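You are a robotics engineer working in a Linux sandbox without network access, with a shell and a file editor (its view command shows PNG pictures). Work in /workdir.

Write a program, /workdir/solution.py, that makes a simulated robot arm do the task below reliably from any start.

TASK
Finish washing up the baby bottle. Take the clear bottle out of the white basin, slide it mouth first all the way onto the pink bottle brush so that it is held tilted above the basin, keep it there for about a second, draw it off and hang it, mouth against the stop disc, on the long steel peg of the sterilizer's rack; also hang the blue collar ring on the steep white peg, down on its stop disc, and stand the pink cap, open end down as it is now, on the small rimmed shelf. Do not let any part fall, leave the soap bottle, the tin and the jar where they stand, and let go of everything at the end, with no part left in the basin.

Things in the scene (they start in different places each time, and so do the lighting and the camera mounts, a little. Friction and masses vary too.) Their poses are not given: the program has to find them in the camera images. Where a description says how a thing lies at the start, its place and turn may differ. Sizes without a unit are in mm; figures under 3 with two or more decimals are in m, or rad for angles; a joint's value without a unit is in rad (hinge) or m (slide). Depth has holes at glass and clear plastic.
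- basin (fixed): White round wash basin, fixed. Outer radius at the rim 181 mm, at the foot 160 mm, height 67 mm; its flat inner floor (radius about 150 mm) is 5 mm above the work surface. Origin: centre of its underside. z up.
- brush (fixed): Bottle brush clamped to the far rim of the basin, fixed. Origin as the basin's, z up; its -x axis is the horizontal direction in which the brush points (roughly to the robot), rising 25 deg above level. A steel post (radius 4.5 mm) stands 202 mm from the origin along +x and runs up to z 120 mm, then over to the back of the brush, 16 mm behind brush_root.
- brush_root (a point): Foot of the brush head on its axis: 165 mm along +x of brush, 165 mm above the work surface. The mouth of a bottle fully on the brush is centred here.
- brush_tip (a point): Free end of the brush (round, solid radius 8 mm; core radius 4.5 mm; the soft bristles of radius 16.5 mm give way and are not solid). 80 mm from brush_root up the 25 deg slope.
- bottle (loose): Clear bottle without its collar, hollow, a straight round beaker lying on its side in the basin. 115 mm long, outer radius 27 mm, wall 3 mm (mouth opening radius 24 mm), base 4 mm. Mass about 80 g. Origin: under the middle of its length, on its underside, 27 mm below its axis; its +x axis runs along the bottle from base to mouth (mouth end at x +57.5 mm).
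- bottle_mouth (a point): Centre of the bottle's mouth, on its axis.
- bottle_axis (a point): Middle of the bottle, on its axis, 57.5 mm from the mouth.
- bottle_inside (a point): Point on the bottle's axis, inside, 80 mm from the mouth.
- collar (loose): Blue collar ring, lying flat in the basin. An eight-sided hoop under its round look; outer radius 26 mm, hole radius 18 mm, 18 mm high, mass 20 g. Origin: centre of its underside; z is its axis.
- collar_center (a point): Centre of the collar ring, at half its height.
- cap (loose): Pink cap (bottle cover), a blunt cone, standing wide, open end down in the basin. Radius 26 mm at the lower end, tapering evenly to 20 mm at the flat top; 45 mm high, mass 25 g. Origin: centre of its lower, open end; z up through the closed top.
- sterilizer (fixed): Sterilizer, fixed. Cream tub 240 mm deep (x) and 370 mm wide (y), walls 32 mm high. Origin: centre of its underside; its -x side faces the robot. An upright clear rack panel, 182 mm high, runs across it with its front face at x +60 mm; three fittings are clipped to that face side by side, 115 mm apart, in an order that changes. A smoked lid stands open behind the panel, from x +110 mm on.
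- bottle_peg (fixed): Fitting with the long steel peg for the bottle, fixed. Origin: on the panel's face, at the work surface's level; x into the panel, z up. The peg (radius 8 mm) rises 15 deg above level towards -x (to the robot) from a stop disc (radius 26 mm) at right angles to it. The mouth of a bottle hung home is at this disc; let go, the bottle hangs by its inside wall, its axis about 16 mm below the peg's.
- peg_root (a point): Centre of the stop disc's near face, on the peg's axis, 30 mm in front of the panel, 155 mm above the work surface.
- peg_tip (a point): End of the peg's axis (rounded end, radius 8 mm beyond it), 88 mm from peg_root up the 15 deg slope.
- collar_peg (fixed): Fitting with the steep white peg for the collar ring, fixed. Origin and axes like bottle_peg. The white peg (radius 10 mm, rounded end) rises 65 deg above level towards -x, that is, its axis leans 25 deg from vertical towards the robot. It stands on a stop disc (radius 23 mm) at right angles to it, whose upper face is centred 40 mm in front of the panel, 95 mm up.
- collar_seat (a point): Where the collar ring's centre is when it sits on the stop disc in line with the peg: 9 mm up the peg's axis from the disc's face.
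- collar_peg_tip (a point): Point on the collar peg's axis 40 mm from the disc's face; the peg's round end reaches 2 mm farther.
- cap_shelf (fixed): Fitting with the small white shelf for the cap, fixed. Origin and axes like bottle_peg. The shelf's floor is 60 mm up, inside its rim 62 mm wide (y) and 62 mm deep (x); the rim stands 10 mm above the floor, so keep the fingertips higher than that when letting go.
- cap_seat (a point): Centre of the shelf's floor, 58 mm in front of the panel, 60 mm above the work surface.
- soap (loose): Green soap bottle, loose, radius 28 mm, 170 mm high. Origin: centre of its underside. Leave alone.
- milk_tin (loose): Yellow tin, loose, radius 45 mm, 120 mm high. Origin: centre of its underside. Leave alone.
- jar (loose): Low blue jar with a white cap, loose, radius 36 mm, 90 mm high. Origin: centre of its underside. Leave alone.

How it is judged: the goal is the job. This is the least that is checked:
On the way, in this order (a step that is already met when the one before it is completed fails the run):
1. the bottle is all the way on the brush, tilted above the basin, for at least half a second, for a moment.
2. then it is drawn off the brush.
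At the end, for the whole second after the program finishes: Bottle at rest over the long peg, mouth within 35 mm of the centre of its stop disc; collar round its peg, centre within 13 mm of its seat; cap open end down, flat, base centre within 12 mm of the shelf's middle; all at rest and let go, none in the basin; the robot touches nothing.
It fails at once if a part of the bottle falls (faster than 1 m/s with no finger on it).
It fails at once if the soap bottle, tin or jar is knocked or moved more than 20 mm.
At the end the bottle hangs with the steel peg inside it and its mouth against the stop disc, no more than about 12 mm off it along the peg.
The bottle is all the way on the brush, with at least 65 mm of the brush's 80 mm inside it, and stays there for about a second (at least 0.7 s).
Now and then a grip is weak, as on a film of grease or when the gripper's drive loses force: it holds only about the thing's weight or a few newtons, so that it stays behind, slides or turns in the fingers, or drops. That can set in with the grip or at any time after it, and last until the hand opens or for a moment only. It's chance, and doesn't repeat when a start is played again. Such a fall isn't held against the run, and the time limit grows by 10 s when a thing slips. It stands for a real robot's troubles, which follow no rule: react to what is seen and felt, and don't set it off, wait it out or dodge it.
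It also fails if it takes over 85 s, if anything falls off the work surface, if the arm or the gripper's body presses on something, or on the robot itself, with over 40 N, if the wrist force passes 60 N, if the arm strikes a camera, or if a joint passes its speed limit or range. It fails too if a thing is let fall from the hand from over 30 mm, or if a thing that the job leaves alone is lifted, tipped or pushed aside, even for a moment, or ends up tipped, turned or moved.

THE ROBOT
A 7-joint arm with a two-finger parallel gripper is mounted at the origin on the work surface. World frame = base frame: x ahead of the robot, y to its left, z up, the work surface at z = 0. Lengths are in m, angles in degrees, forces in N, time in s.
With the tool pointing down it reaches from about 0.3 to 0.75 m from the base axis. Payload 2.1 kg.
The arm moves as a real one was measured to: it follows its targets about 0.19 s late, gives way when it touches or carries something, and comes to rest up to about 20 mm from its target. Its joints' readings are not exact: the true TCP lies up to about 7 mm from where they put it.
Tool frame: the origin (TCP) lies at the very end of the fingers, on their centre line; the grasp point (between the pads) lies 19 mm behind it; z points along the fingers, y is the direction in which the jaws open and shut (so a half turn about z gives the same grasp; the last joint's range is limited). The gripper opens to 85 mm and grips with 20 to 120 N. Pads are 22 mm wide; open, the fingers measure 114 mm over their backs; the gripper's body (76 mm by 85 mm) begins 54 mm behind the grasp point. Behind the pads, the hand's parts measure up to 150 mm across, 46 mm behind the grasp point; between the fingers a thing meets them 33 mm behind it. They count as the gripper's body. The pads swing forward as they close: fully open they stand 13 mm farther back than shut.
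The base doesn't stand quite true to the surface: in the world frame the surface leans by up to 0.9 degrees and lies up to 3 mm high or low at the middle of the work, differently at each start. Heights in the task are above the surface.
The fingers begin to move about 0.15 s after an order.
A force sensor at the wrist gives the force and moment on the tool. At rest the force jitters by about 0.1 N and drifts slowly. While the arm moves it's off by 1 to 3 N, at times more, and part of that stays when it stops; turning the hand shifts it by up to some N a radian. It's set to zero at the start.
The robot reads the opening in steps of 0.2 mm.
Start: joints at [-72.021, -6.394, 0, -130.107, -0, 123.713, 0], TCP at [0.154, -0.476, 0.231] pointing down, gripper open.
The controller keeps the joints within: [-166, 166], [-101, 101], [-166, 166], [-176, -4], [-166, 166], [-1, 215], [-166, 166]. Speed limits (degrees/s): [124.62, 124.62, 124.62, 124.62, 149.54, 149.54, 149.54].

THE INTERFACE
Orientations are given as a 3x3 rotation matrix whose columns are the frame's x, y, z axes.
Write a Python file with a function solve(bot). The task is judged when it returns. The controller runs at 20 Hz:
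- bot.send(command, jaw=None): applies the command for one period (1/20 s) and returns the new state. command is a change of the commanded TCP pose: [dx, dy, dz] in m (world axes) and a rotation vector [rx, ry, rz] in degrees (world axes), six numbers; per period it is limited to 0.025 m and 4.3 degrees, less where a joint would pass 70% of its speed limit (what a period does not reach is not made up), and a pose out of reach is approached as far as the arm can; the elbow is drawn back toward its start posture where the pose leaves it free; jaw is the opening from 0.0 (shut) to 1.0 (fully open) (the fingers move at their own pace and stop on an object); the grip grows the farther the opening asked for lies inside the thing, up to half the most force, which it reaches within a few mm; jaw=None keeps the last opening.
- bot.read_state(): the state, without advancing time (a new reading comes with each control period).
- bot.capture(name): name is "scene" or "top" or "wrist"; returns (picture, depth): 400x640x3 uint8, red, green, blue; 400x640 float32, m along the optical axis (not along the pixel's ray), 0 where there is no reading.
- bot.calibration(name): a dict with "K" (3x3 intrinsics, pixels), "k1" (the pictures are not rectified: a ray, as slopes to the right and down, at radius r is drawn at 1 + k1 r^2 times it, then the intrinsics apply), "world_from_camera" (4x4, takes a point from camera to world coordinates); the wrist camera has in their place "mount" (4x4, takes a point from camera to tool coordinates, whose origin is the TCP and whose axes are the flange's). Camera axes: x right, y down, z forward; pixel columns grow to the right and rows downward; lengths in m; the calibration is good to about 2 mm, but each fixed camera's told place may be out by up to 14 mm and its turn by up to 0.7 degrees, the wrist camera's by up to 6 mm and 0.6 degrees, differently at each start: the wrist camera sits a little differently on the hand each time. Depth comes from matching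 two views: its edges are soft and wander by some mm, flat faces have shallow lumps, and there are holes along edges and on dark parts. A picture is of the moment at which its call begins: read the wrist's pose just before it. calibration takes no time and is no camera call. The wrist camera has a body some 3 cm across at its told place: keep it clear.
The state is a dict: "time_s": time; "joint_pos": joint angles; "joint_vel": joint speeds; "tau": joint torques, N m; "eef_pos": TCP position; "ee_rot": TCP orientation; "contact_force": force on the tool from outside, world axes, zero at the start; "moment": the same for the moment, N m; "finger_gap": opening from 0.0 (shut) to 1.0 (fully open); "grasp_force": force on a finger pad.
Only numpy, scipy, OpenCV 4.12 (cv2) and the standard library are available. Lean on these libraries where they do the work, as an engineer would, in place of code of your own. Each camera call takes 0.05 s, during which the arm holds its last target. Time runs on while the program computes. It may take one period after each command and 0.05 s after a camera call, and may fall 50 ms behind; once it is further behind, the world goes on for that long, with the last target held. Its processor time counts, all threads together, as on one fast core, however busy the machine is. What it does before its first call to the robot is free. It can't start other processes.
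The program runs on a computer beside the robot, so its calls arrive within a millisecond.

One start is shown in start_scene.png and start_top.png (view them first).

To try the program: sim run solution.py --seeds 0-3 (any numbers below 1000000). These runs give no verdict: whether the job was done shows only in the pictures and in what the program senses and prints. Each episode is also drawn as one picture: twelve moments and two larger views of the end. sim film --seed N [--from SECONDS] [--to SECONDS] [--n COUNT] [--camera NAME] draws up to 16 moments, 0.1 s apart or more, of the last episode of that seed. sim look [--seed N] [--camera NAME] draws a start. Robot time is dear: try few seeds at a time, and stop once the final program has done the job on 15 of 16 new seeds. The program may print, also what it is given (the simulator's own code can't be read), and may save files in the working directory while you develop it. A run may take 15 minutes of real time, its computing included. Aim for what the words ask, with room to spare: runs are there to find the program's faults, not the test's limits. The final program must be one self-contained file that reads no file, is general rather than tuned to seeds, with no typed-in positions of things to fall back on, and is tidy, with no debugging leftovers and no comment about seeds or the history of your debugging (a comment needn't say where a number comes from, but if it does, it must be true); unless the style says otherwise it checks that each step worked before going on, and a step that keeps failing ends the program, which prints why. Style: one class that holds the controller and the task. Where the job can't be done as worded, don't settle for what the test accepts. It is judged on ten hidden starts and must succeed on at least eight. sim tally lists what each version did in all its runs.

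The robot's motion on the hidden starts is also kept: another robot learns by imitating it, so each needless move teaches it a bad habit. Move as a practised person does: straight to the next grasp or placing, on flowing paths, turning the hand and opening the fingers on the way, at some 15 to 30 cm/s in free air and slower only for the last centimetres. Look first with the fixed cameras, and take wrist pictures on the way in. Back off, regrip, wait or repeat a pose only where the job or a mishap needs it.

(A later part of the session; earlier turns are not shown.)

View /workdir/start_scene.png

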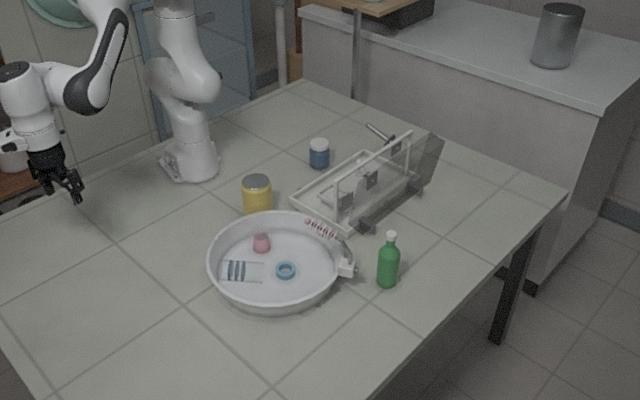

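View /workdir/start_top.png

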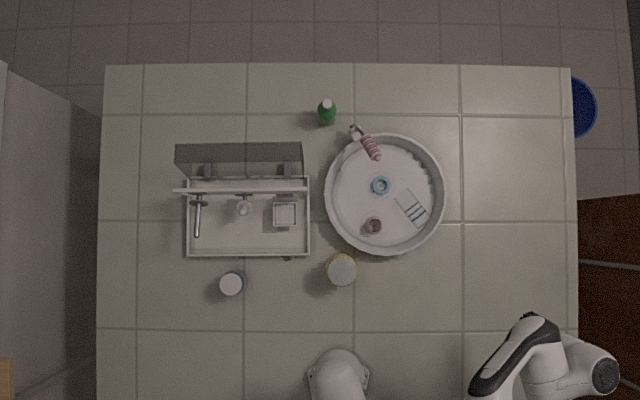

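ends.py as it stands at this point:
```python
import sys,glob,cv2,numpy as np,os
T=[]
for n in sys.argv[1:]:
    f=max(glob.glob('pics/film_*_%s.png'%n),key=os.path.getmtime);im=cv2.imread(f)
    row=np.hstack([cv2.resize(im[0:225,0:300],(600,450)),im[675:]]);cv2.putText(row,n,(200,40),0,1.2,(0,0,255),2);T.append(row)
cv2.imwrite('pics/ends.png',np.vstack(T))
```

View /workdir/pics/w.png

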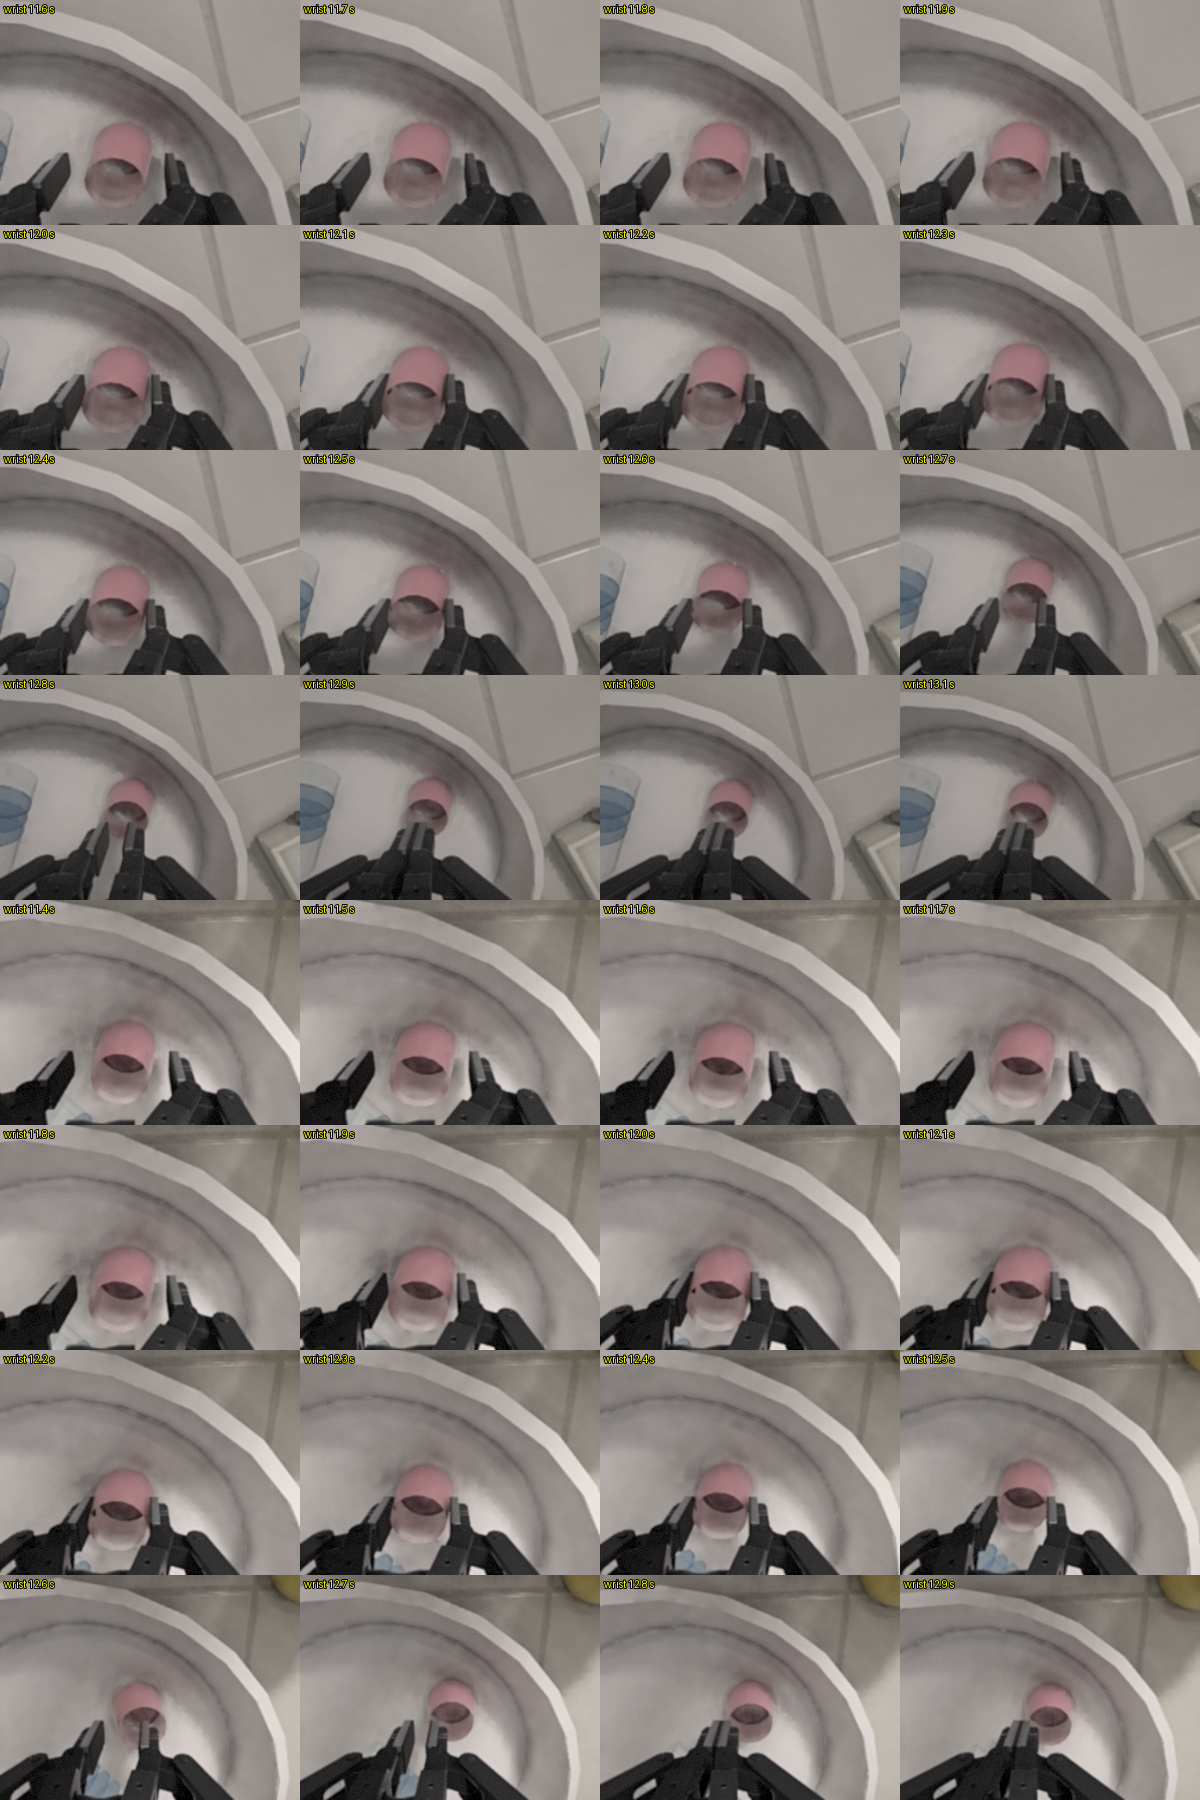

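```bash
cd /workdir; sim run solution.py --seeds 104-107 | grep -v drawn; python3 ends.py 104 105 106 107
```

View /workdir/pics/ends.png

```text
seed 104: ran (32.28 s, 0.08 s of it while the program computed)
  peaks (forces smoothed over 0.04 s; joint_speed as a share of its limit): {'wrist_N': 10.16, 'joint_speed': 0.54}
  printed:
    Done: the bottle is brushed, and bottle, collar and cap are on the rack.
seed 105: ran (31.67 s, 0.07 s of it while the program computed)
  peaks (forces smoothed over 0.04 s; joint_speed as a share of its limit): {'wrist_N': 10.75, 'joint_speed': 0.49}
  printed:
    Done: the bottle is brushed, and bottle, collar and cap are on the rack.
seed 106: ran (44.8 s, 0.15 s of it while the program computed)
  peaks (forces smoothed over 0.04 s; joint_speed as a share of its limit): {'wrist_N': 9.66, 'joint_speed': 0.39}
  printed:
    4.5 s, collar: the grip has gone weak
    21.1 s, cap: the grip has gone weak
    Done: the bottle is brushed, and bottle, collar and cap are on the rack.
seed 107: ran (31.93 s, 0.08 s of it while the program computed)
  peaks (forces smoothed over 0.04 s; joint_speed as a share of its limit): {'wrist_N': 8.34, 'joint_speed': 0.37}
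  printed:
    Done: the bottle is brushed, and bottle, collar and cap are on the rack.
4 run
```

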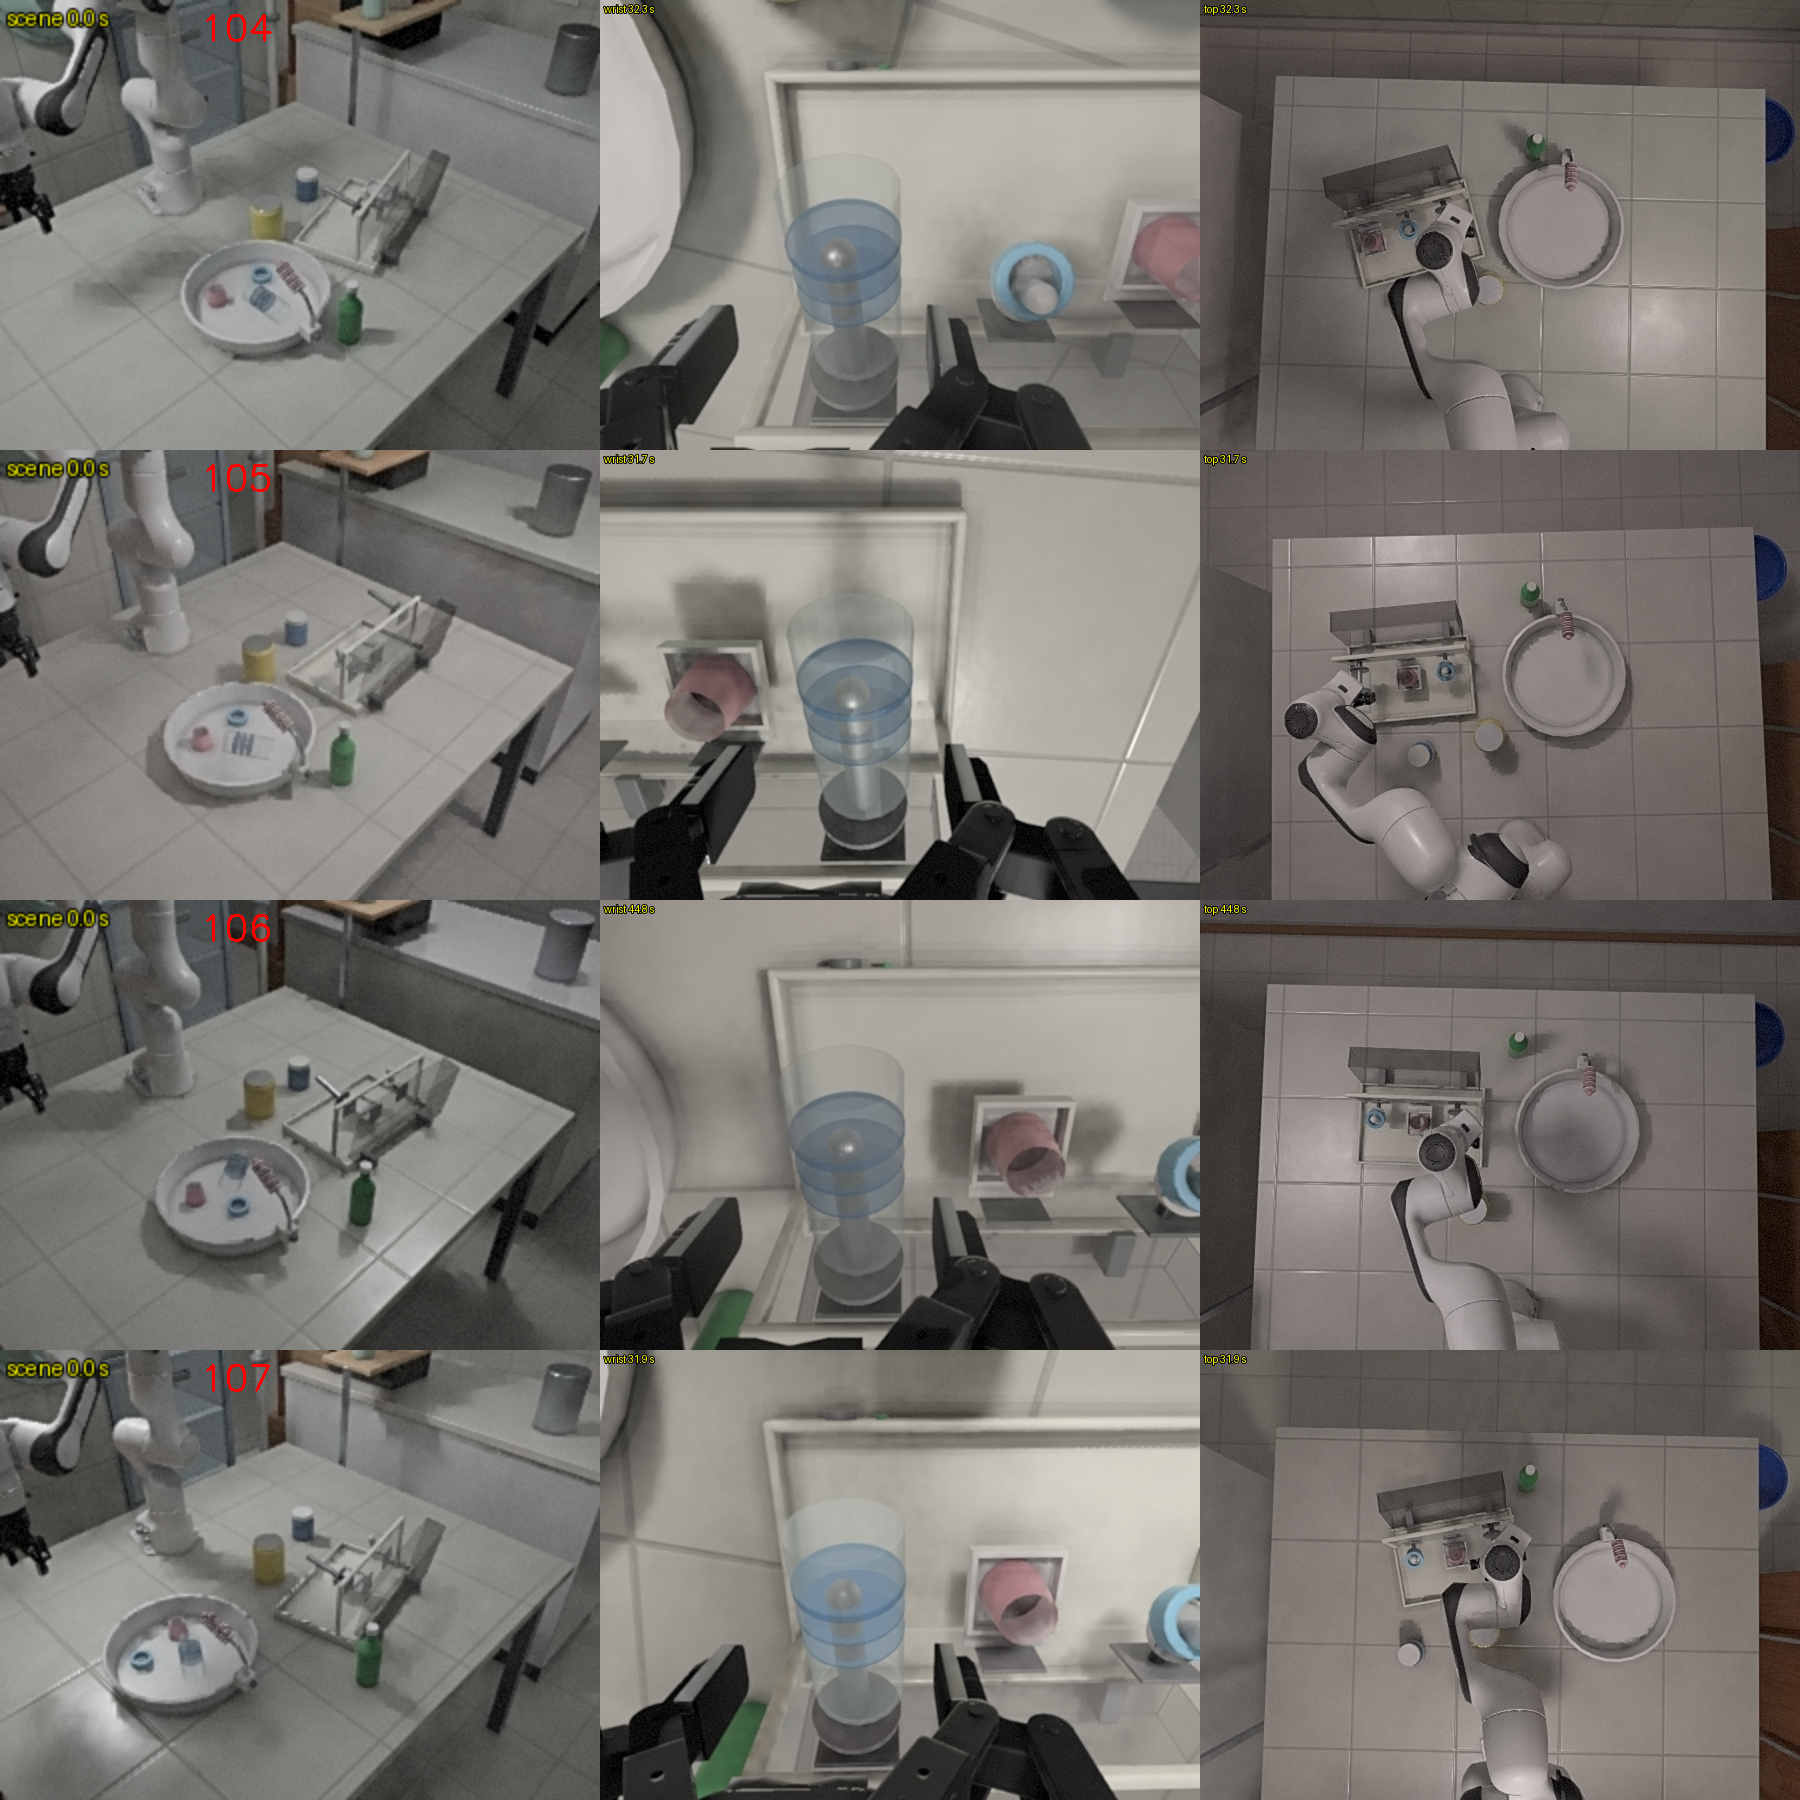

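```bash
cd /workdir; sim film --seed 106 --from 20.2 --to 26.2 --n 16 --camera wrist; sim run solution.py --seeds 108-111 | grep -v drawn; python3 ends.py 108 109 110 111; cp $(ls -t pics/part_*_106.png | head -1) pics/w.png
```

View /workdir/pics/ends.png

View /workdir/pics/w.png

```text
picture: /workdir/pics/part_5_106.png
seed 108: ran (32.69 s, 0.09 s of it while the program computed)
  peaks (forces smoothed over 0.04 s; joint_speed as a share of its limit): {'wrist_N': 10.74, 'joint_speed': 0.53}
  printed:
    Done: the bottle is brushed, and bottle, collar and cap are on the rack.
seed 109: ran (34.74 s, 0.09 s of it while the program computed)
  peaks (forces smoothed over 0.04 s; joint_speed as a share of its limit): {'wrist_N': 10.33, 'joint_speed': 0.46}
  printed:
    Done: the bottle is brushed, and bottle, collar and cap are on the rack.
seed 110: ran (31.87 s, 0.12 s of it while the program computed)
  peaks (forces smoothed over 0.04 s; joint_speed as a share of its limit): {'wrist_N': 9.64, 'joint_speed': 0.44}
  printed:
    Done: the bottle is brushed, and bottle, collar and cap are on the rack.
seed 111: ran (31.59 s, 0.09 s of it while the program computed)
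  peaks (forces smoothed over 0.04 s; joint_speed as a share of its limit): {'wrist_N': 8.36, 'joint_speed': 0.43}
  printed:
    Done: the bottle is brushed, and bottle, collar and cap are on the rack.
4 run
```

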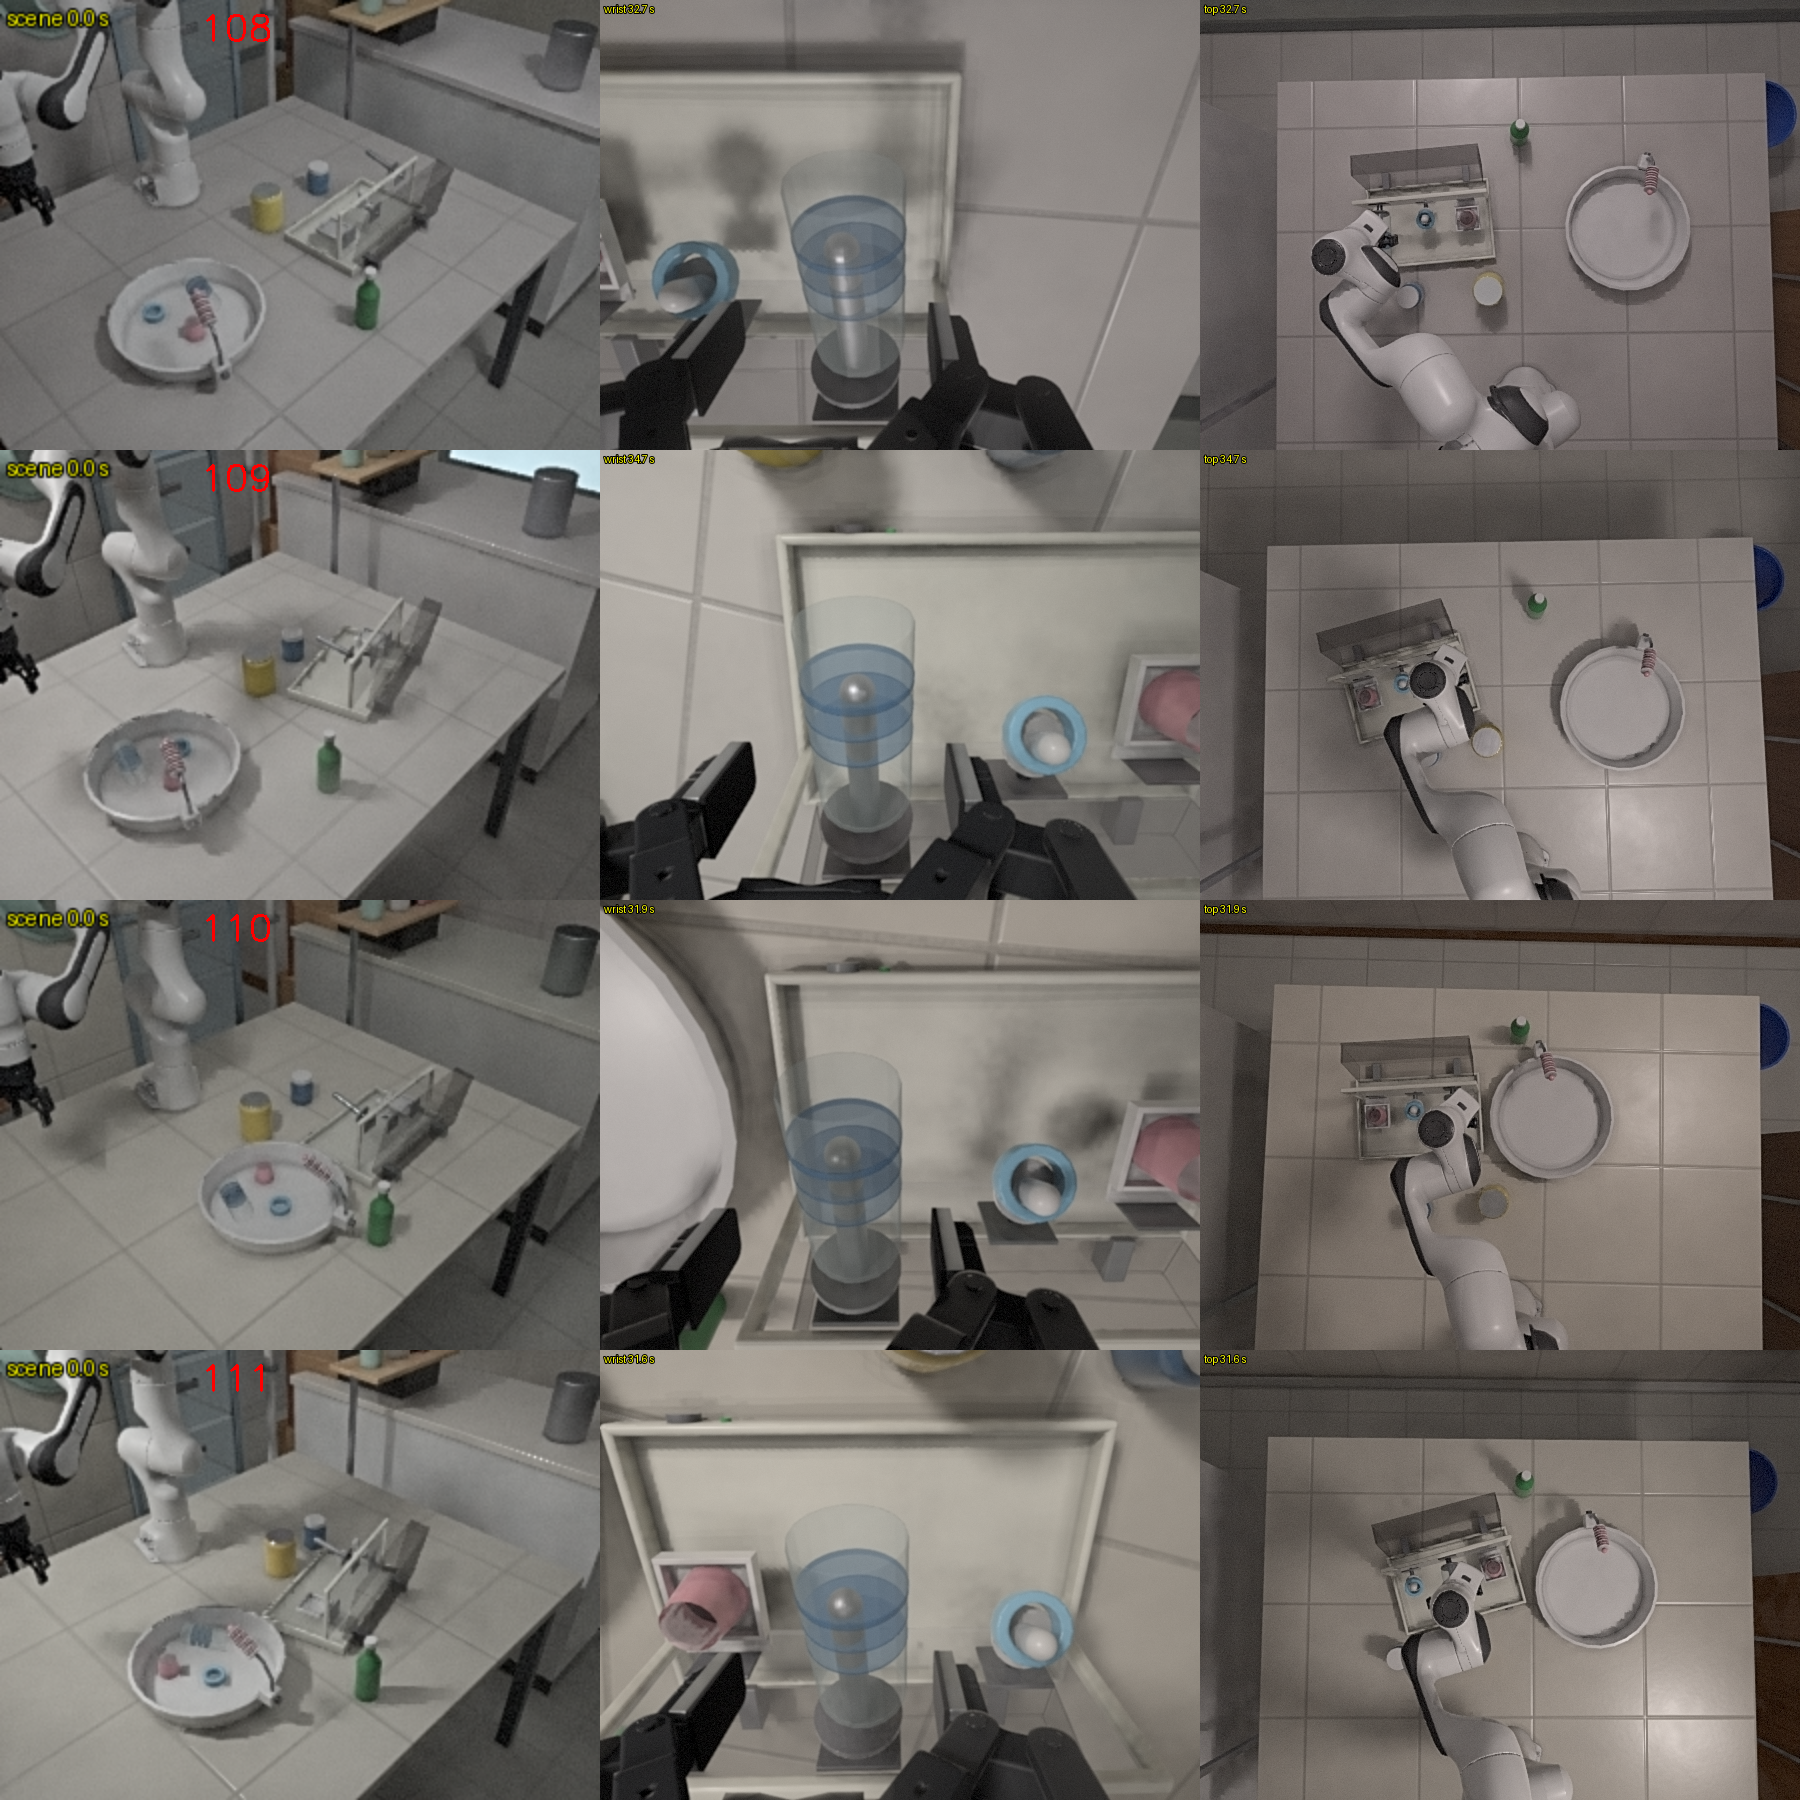

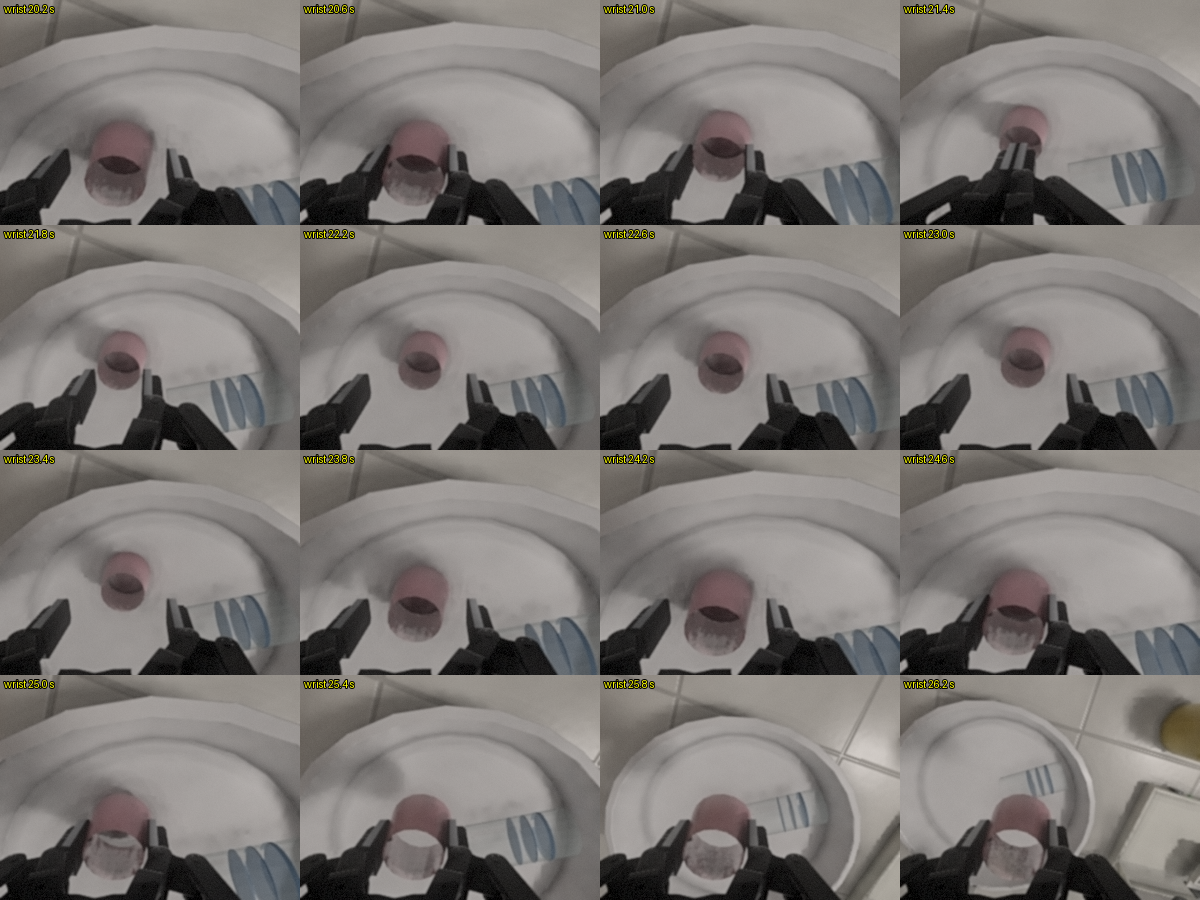

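```bash
cd /workdir; sim run solution.py --seeds 112-115 | grep -v drawn; python3 ends.py 112 113 114 115; md5sum solution.py; sim tally | tail -60
```

View /workdir/pics/ends.png

```text
seed 112: ran (32.81 s, 0.06 s of it while the program computed)
  peaks (forces smoothed over 0.04 s; joint_speed as a share of its limit): {'wrist_N': 9.26, 'joint_speed': 0.61}
  printed:
    Done: the bottle is brushed, and bottle, collar and cap are on the rack.
seed 113: ran (36.97 s, 0.07 s of it while the program computed)
  peaks (forces smoothed over 0.04 s; joint_speed as a share of its limit): {'wrist_N': 8.94, 'joint_speed': 0.68}
  printed:
    7.8 s, collar: it stopped short of its seat
    Done: the bottle is brushed, and bottle, collar and cap are on the rack.
seed 114: ran (34.26 s, 0.06 s of it while the program computed)
  peaks (forces smoothed over 0.04 s; joint_speed as a share of its limit): {'wrist_N': 8.92, 'joint_speed': 0.38}
  printed:
    Done: the bottle is brushed, and bottle, collar and cap are on the rack.
seed 115: ran (32.77 s, 0.07 s of it while the program computed)
  peaks (forces smoothed over 0.04 s; joint_speed as a share of its limit): {'wrist_N': 13.55, 'joint_speed': 0.36}
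  printed:
    Done: the bottle is brushed, and bottle, collar and cap are on the rack.
4 run
2a49fb3da01c4a87cef17c342276f845  solution.py
versions 1-6: 29 runs
version 7, dev.py: 4 runs, on seeds 2-5; peak wrist force 9 N, highest fall 0 mm, largest shift of a thing to be left alone 0 mm
version 8, dev.py: 4 runs, on seeds 2-5; peak wrist force 13 N, highest fall 1 mm, largest shift of a thing to be left alone 0 mm
version 9, dev.py: 8 runs, on seeds 6-13; peak wrist force 15 N, highest fall 1 mm, largest shift of a thing to be left alone 0 mm
version 10, dev.py: 4 runs, on seeds 13-16; peak wrist force 10 N, highest fall 1 mm, largest shift of a thing to be left alone 0 mm
version 11, dev.py: 1 runs, on seeds 20; peak wrist force 10 N, highest fall 53 mm, largest shift of a thing to be left alone 0 mm
version 12, dev.py: 2 runs, on seeds 21-22; peak wrist force 43 N, highest fall 162 mm, largest shift of a thing to be left alone 0 mm
version 13, dev.py: 1 runs, on seeds 21; peak wrist force 8 N, highest fall 46 mm, largest shift of a thing to be left alone 0 mm
version 14, dev.py: 1 runs, on seeds 21; peak wrist force 9 N, highest fall 90 mm, largest shift of a thing to be left alone 0 mm
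version 15, dev.py: 1 runs, on seeds 23; peak wrist force 9 N, highest fall 6 mm, largest shift of a thing to be left alone 0 mm
version 16, dev.py: 1 runs, on seeds 24; peak wrist force 32 N, highest fall 184 mm, largest shift of a thing to be left alone 0 mm
version 17, dev.py: 1 runs, on seeds 24; peak wrist force 8 N, highest fall 153 mm, largest shift of a thing to be left alone 0 mm
version 18, solution.py as it stands: 16 runs, on seeds 100-115; peak wrist force 14 N, highest fall 1 mm, largest shift of a thing to be left alone 0 mm
```

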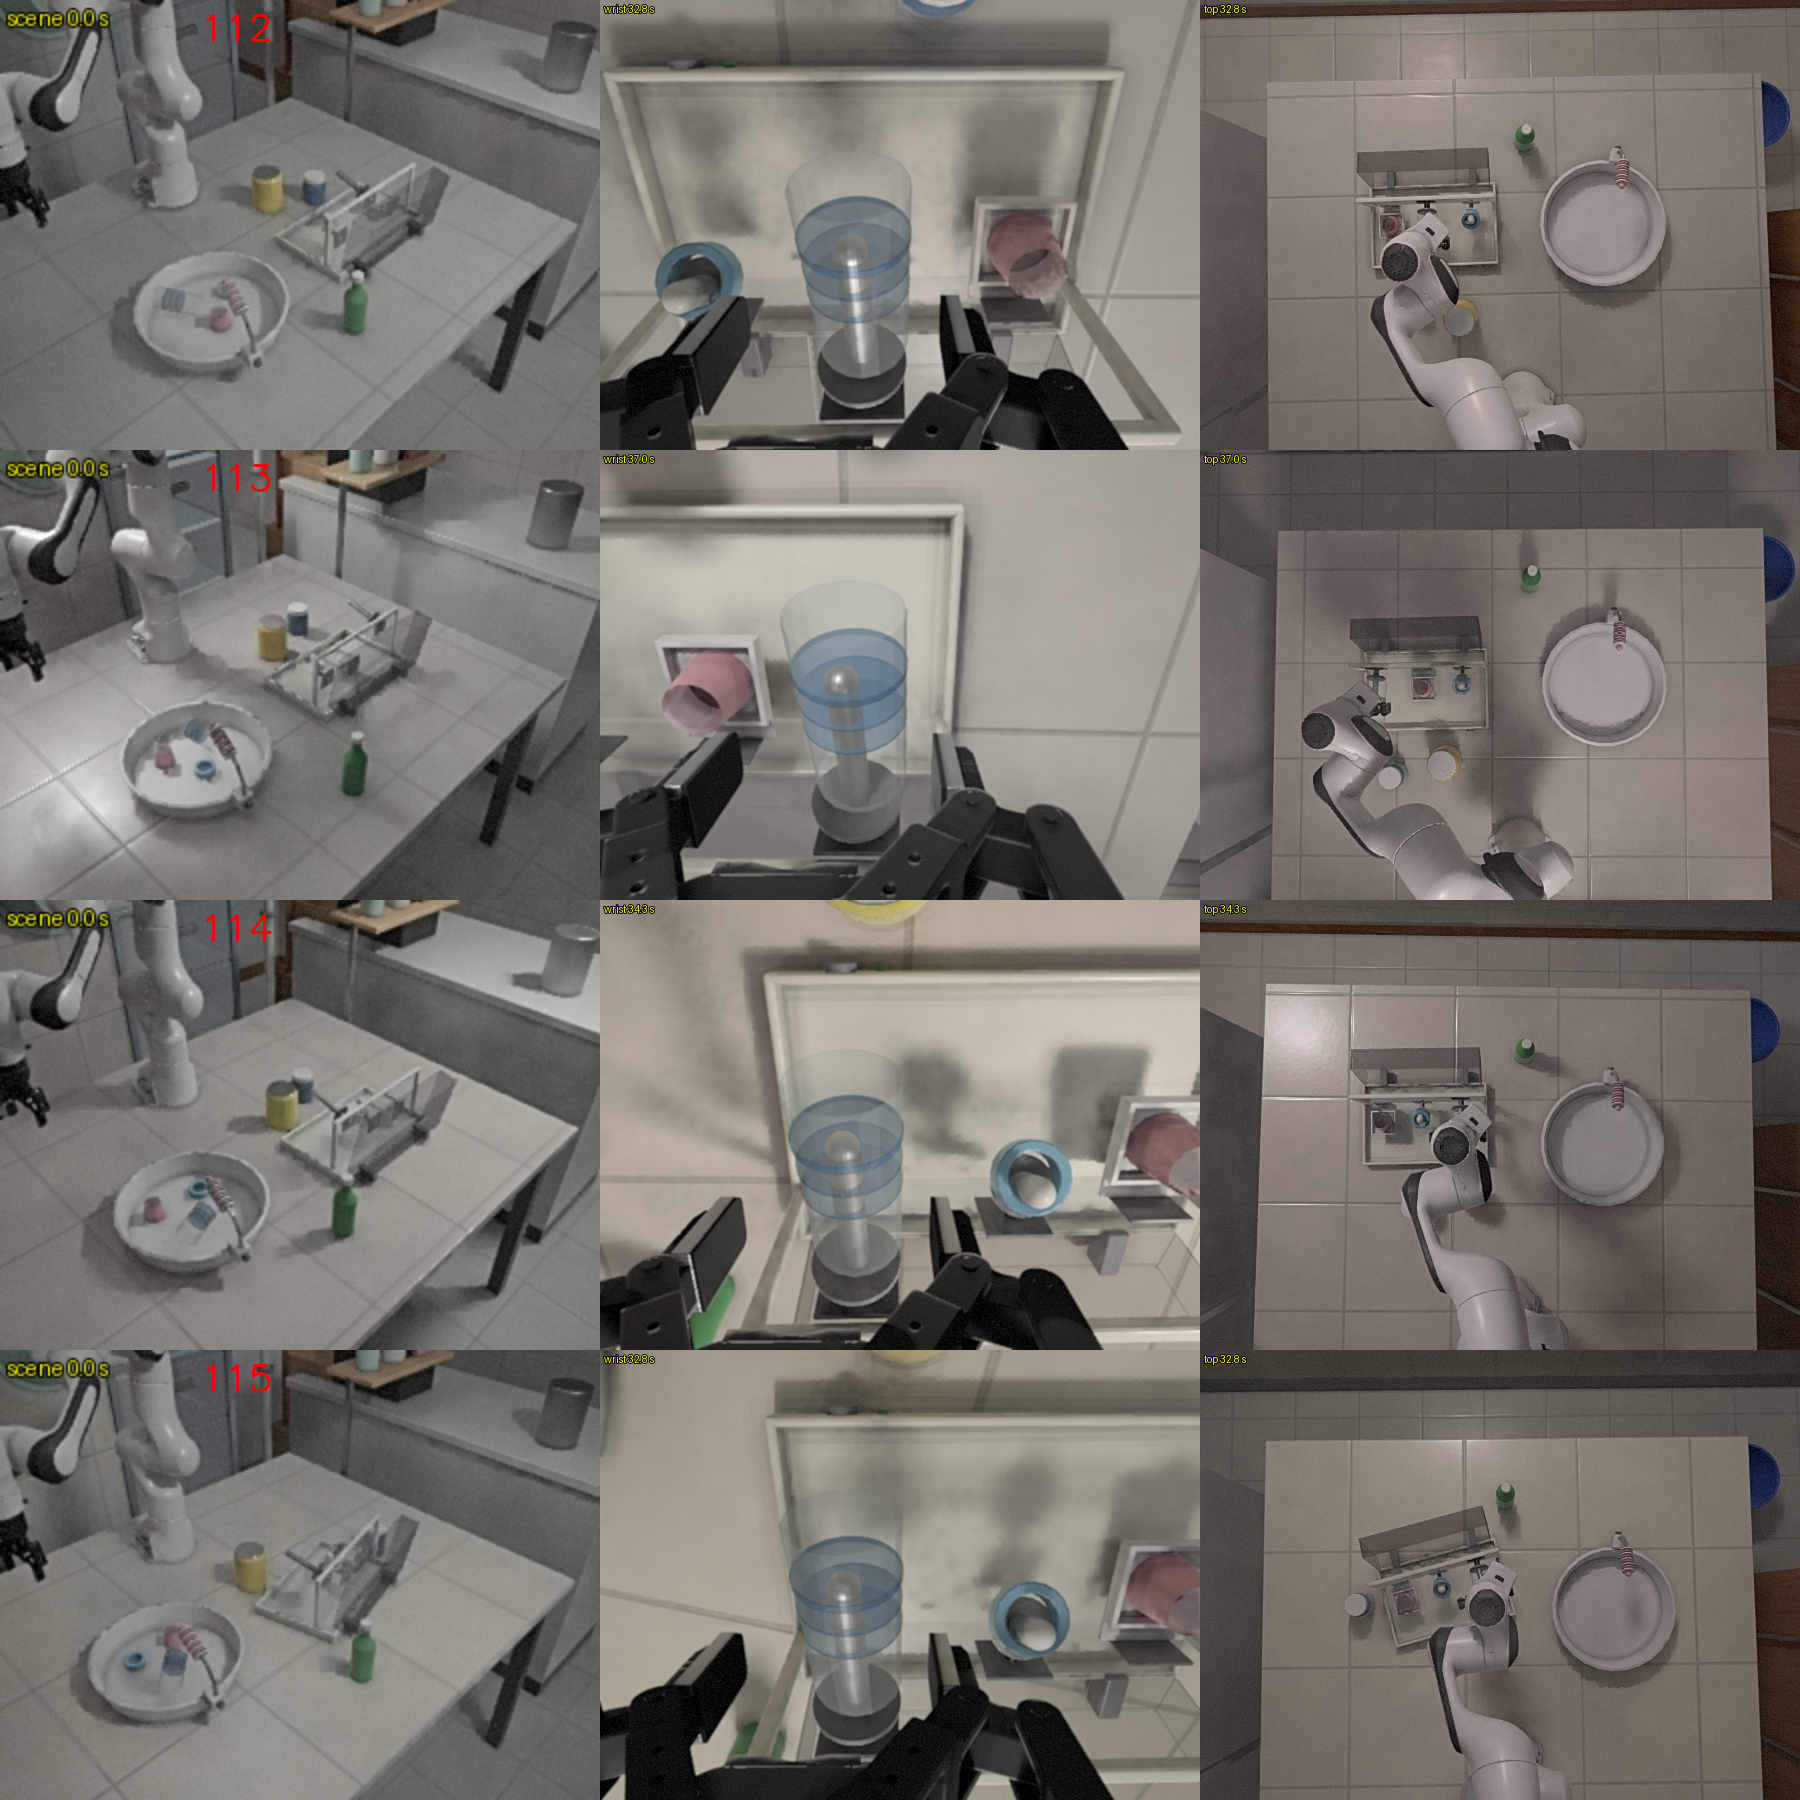

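```bash
cd /workdir; sim film --seed 113 --from 6.6 --to 11.1 --n 16 --camera wrist; sim film --seed 115 --from 23.5 --to 27.7 --n 8 --camera scene; python3 -c "
import cv2,numpy as np,glob,os
f=lambda n:cv2.imread(max(glob.glob('pics/part_*_%d.png'%n),key=os.path.getmtime))
a,b=f(113),f(115);b=cv2.resize(b,(a.shape[1],b.shape[0]*a.shape[1]//b.shape[1]));cv2.imwrite('pics/w.png',np.vstack([a,b]))"; grep -n -i "seed\|open(\|debug\|^class \|print(" solution.py
```

View /workdir/pics/w.png

```text
picture: /workdir/pics/part_6_113.png
picture: /workdir/pics/part_7_115.png
249:class BottleWasher:
281:            print("Done: the bottle is brushed, and bottle, collar and cap are on the rack.")
283:            print(f"Stopped: {reason}.")
303:                print(f"{self.state['time_s']:.1f} s, {name}: {reason}")
```

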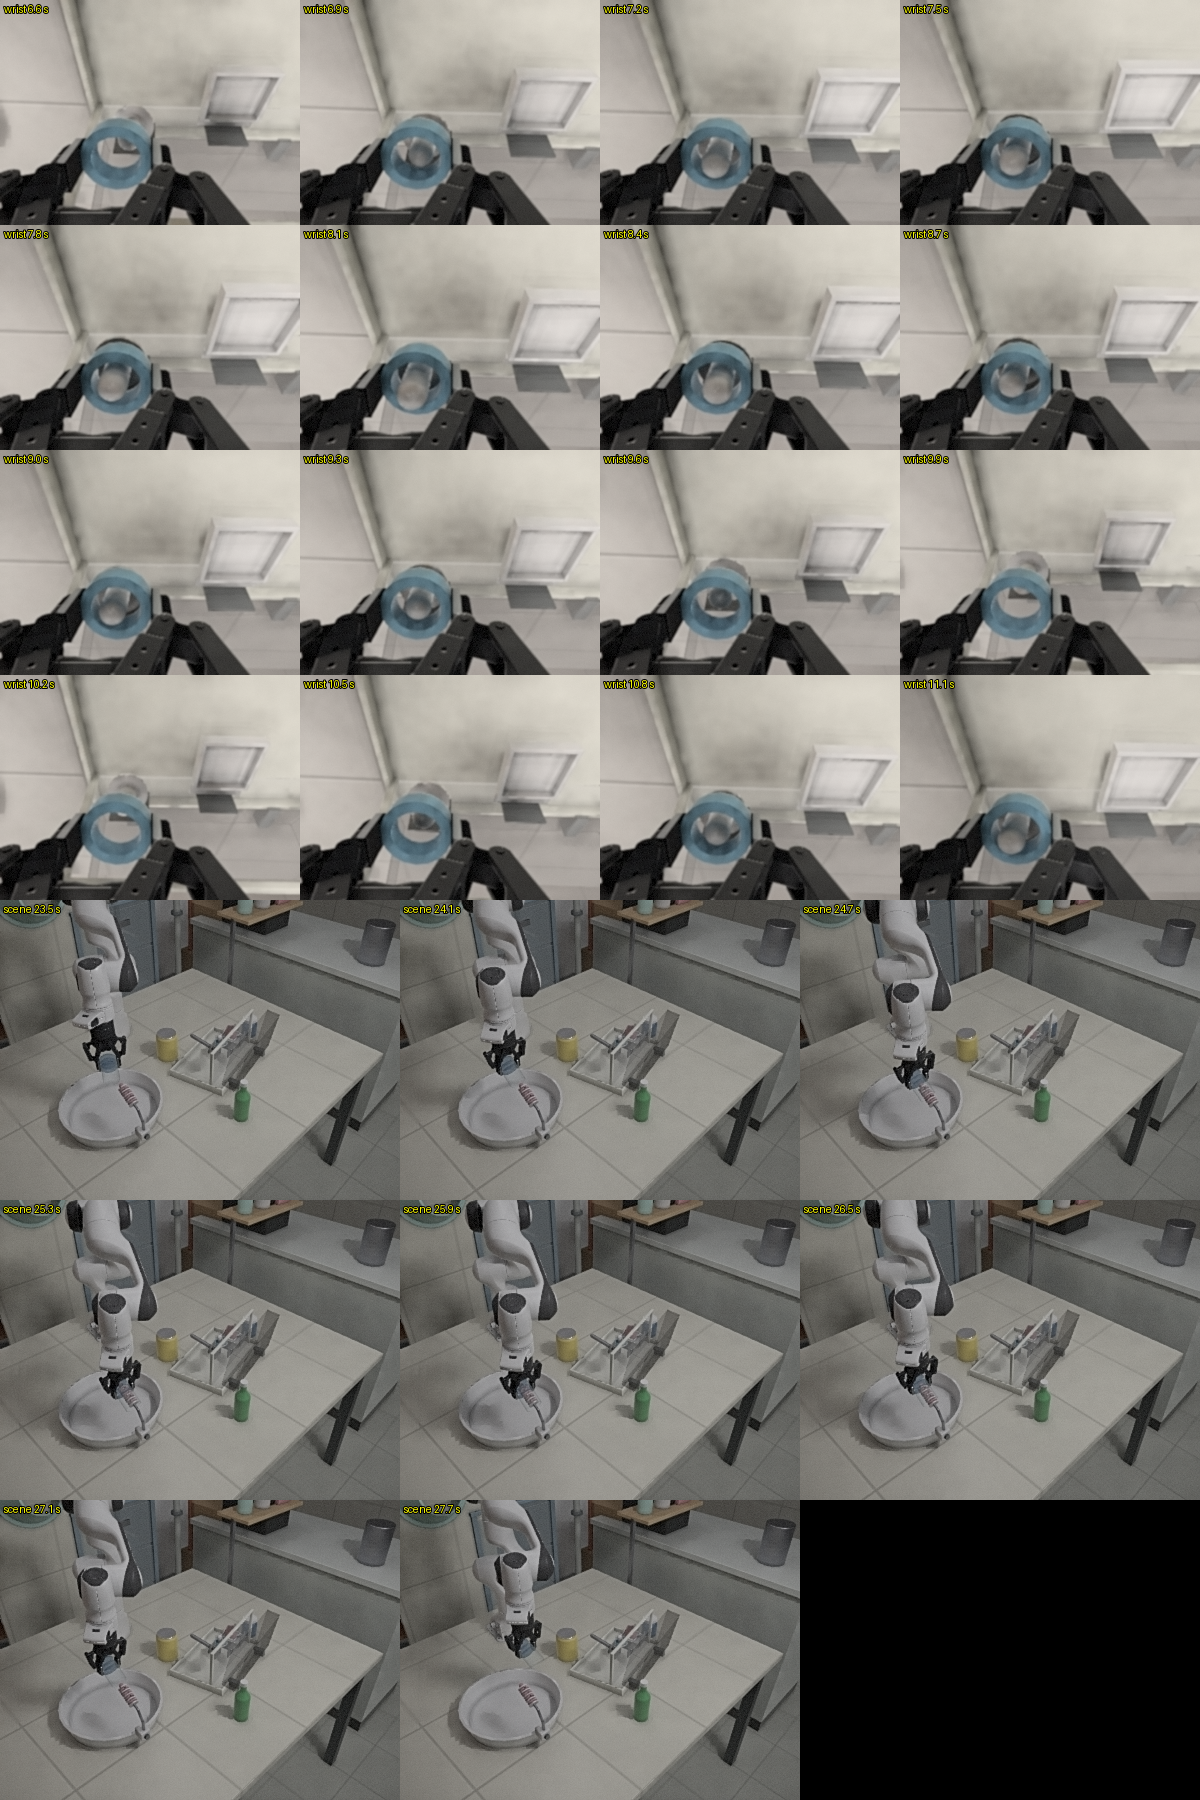

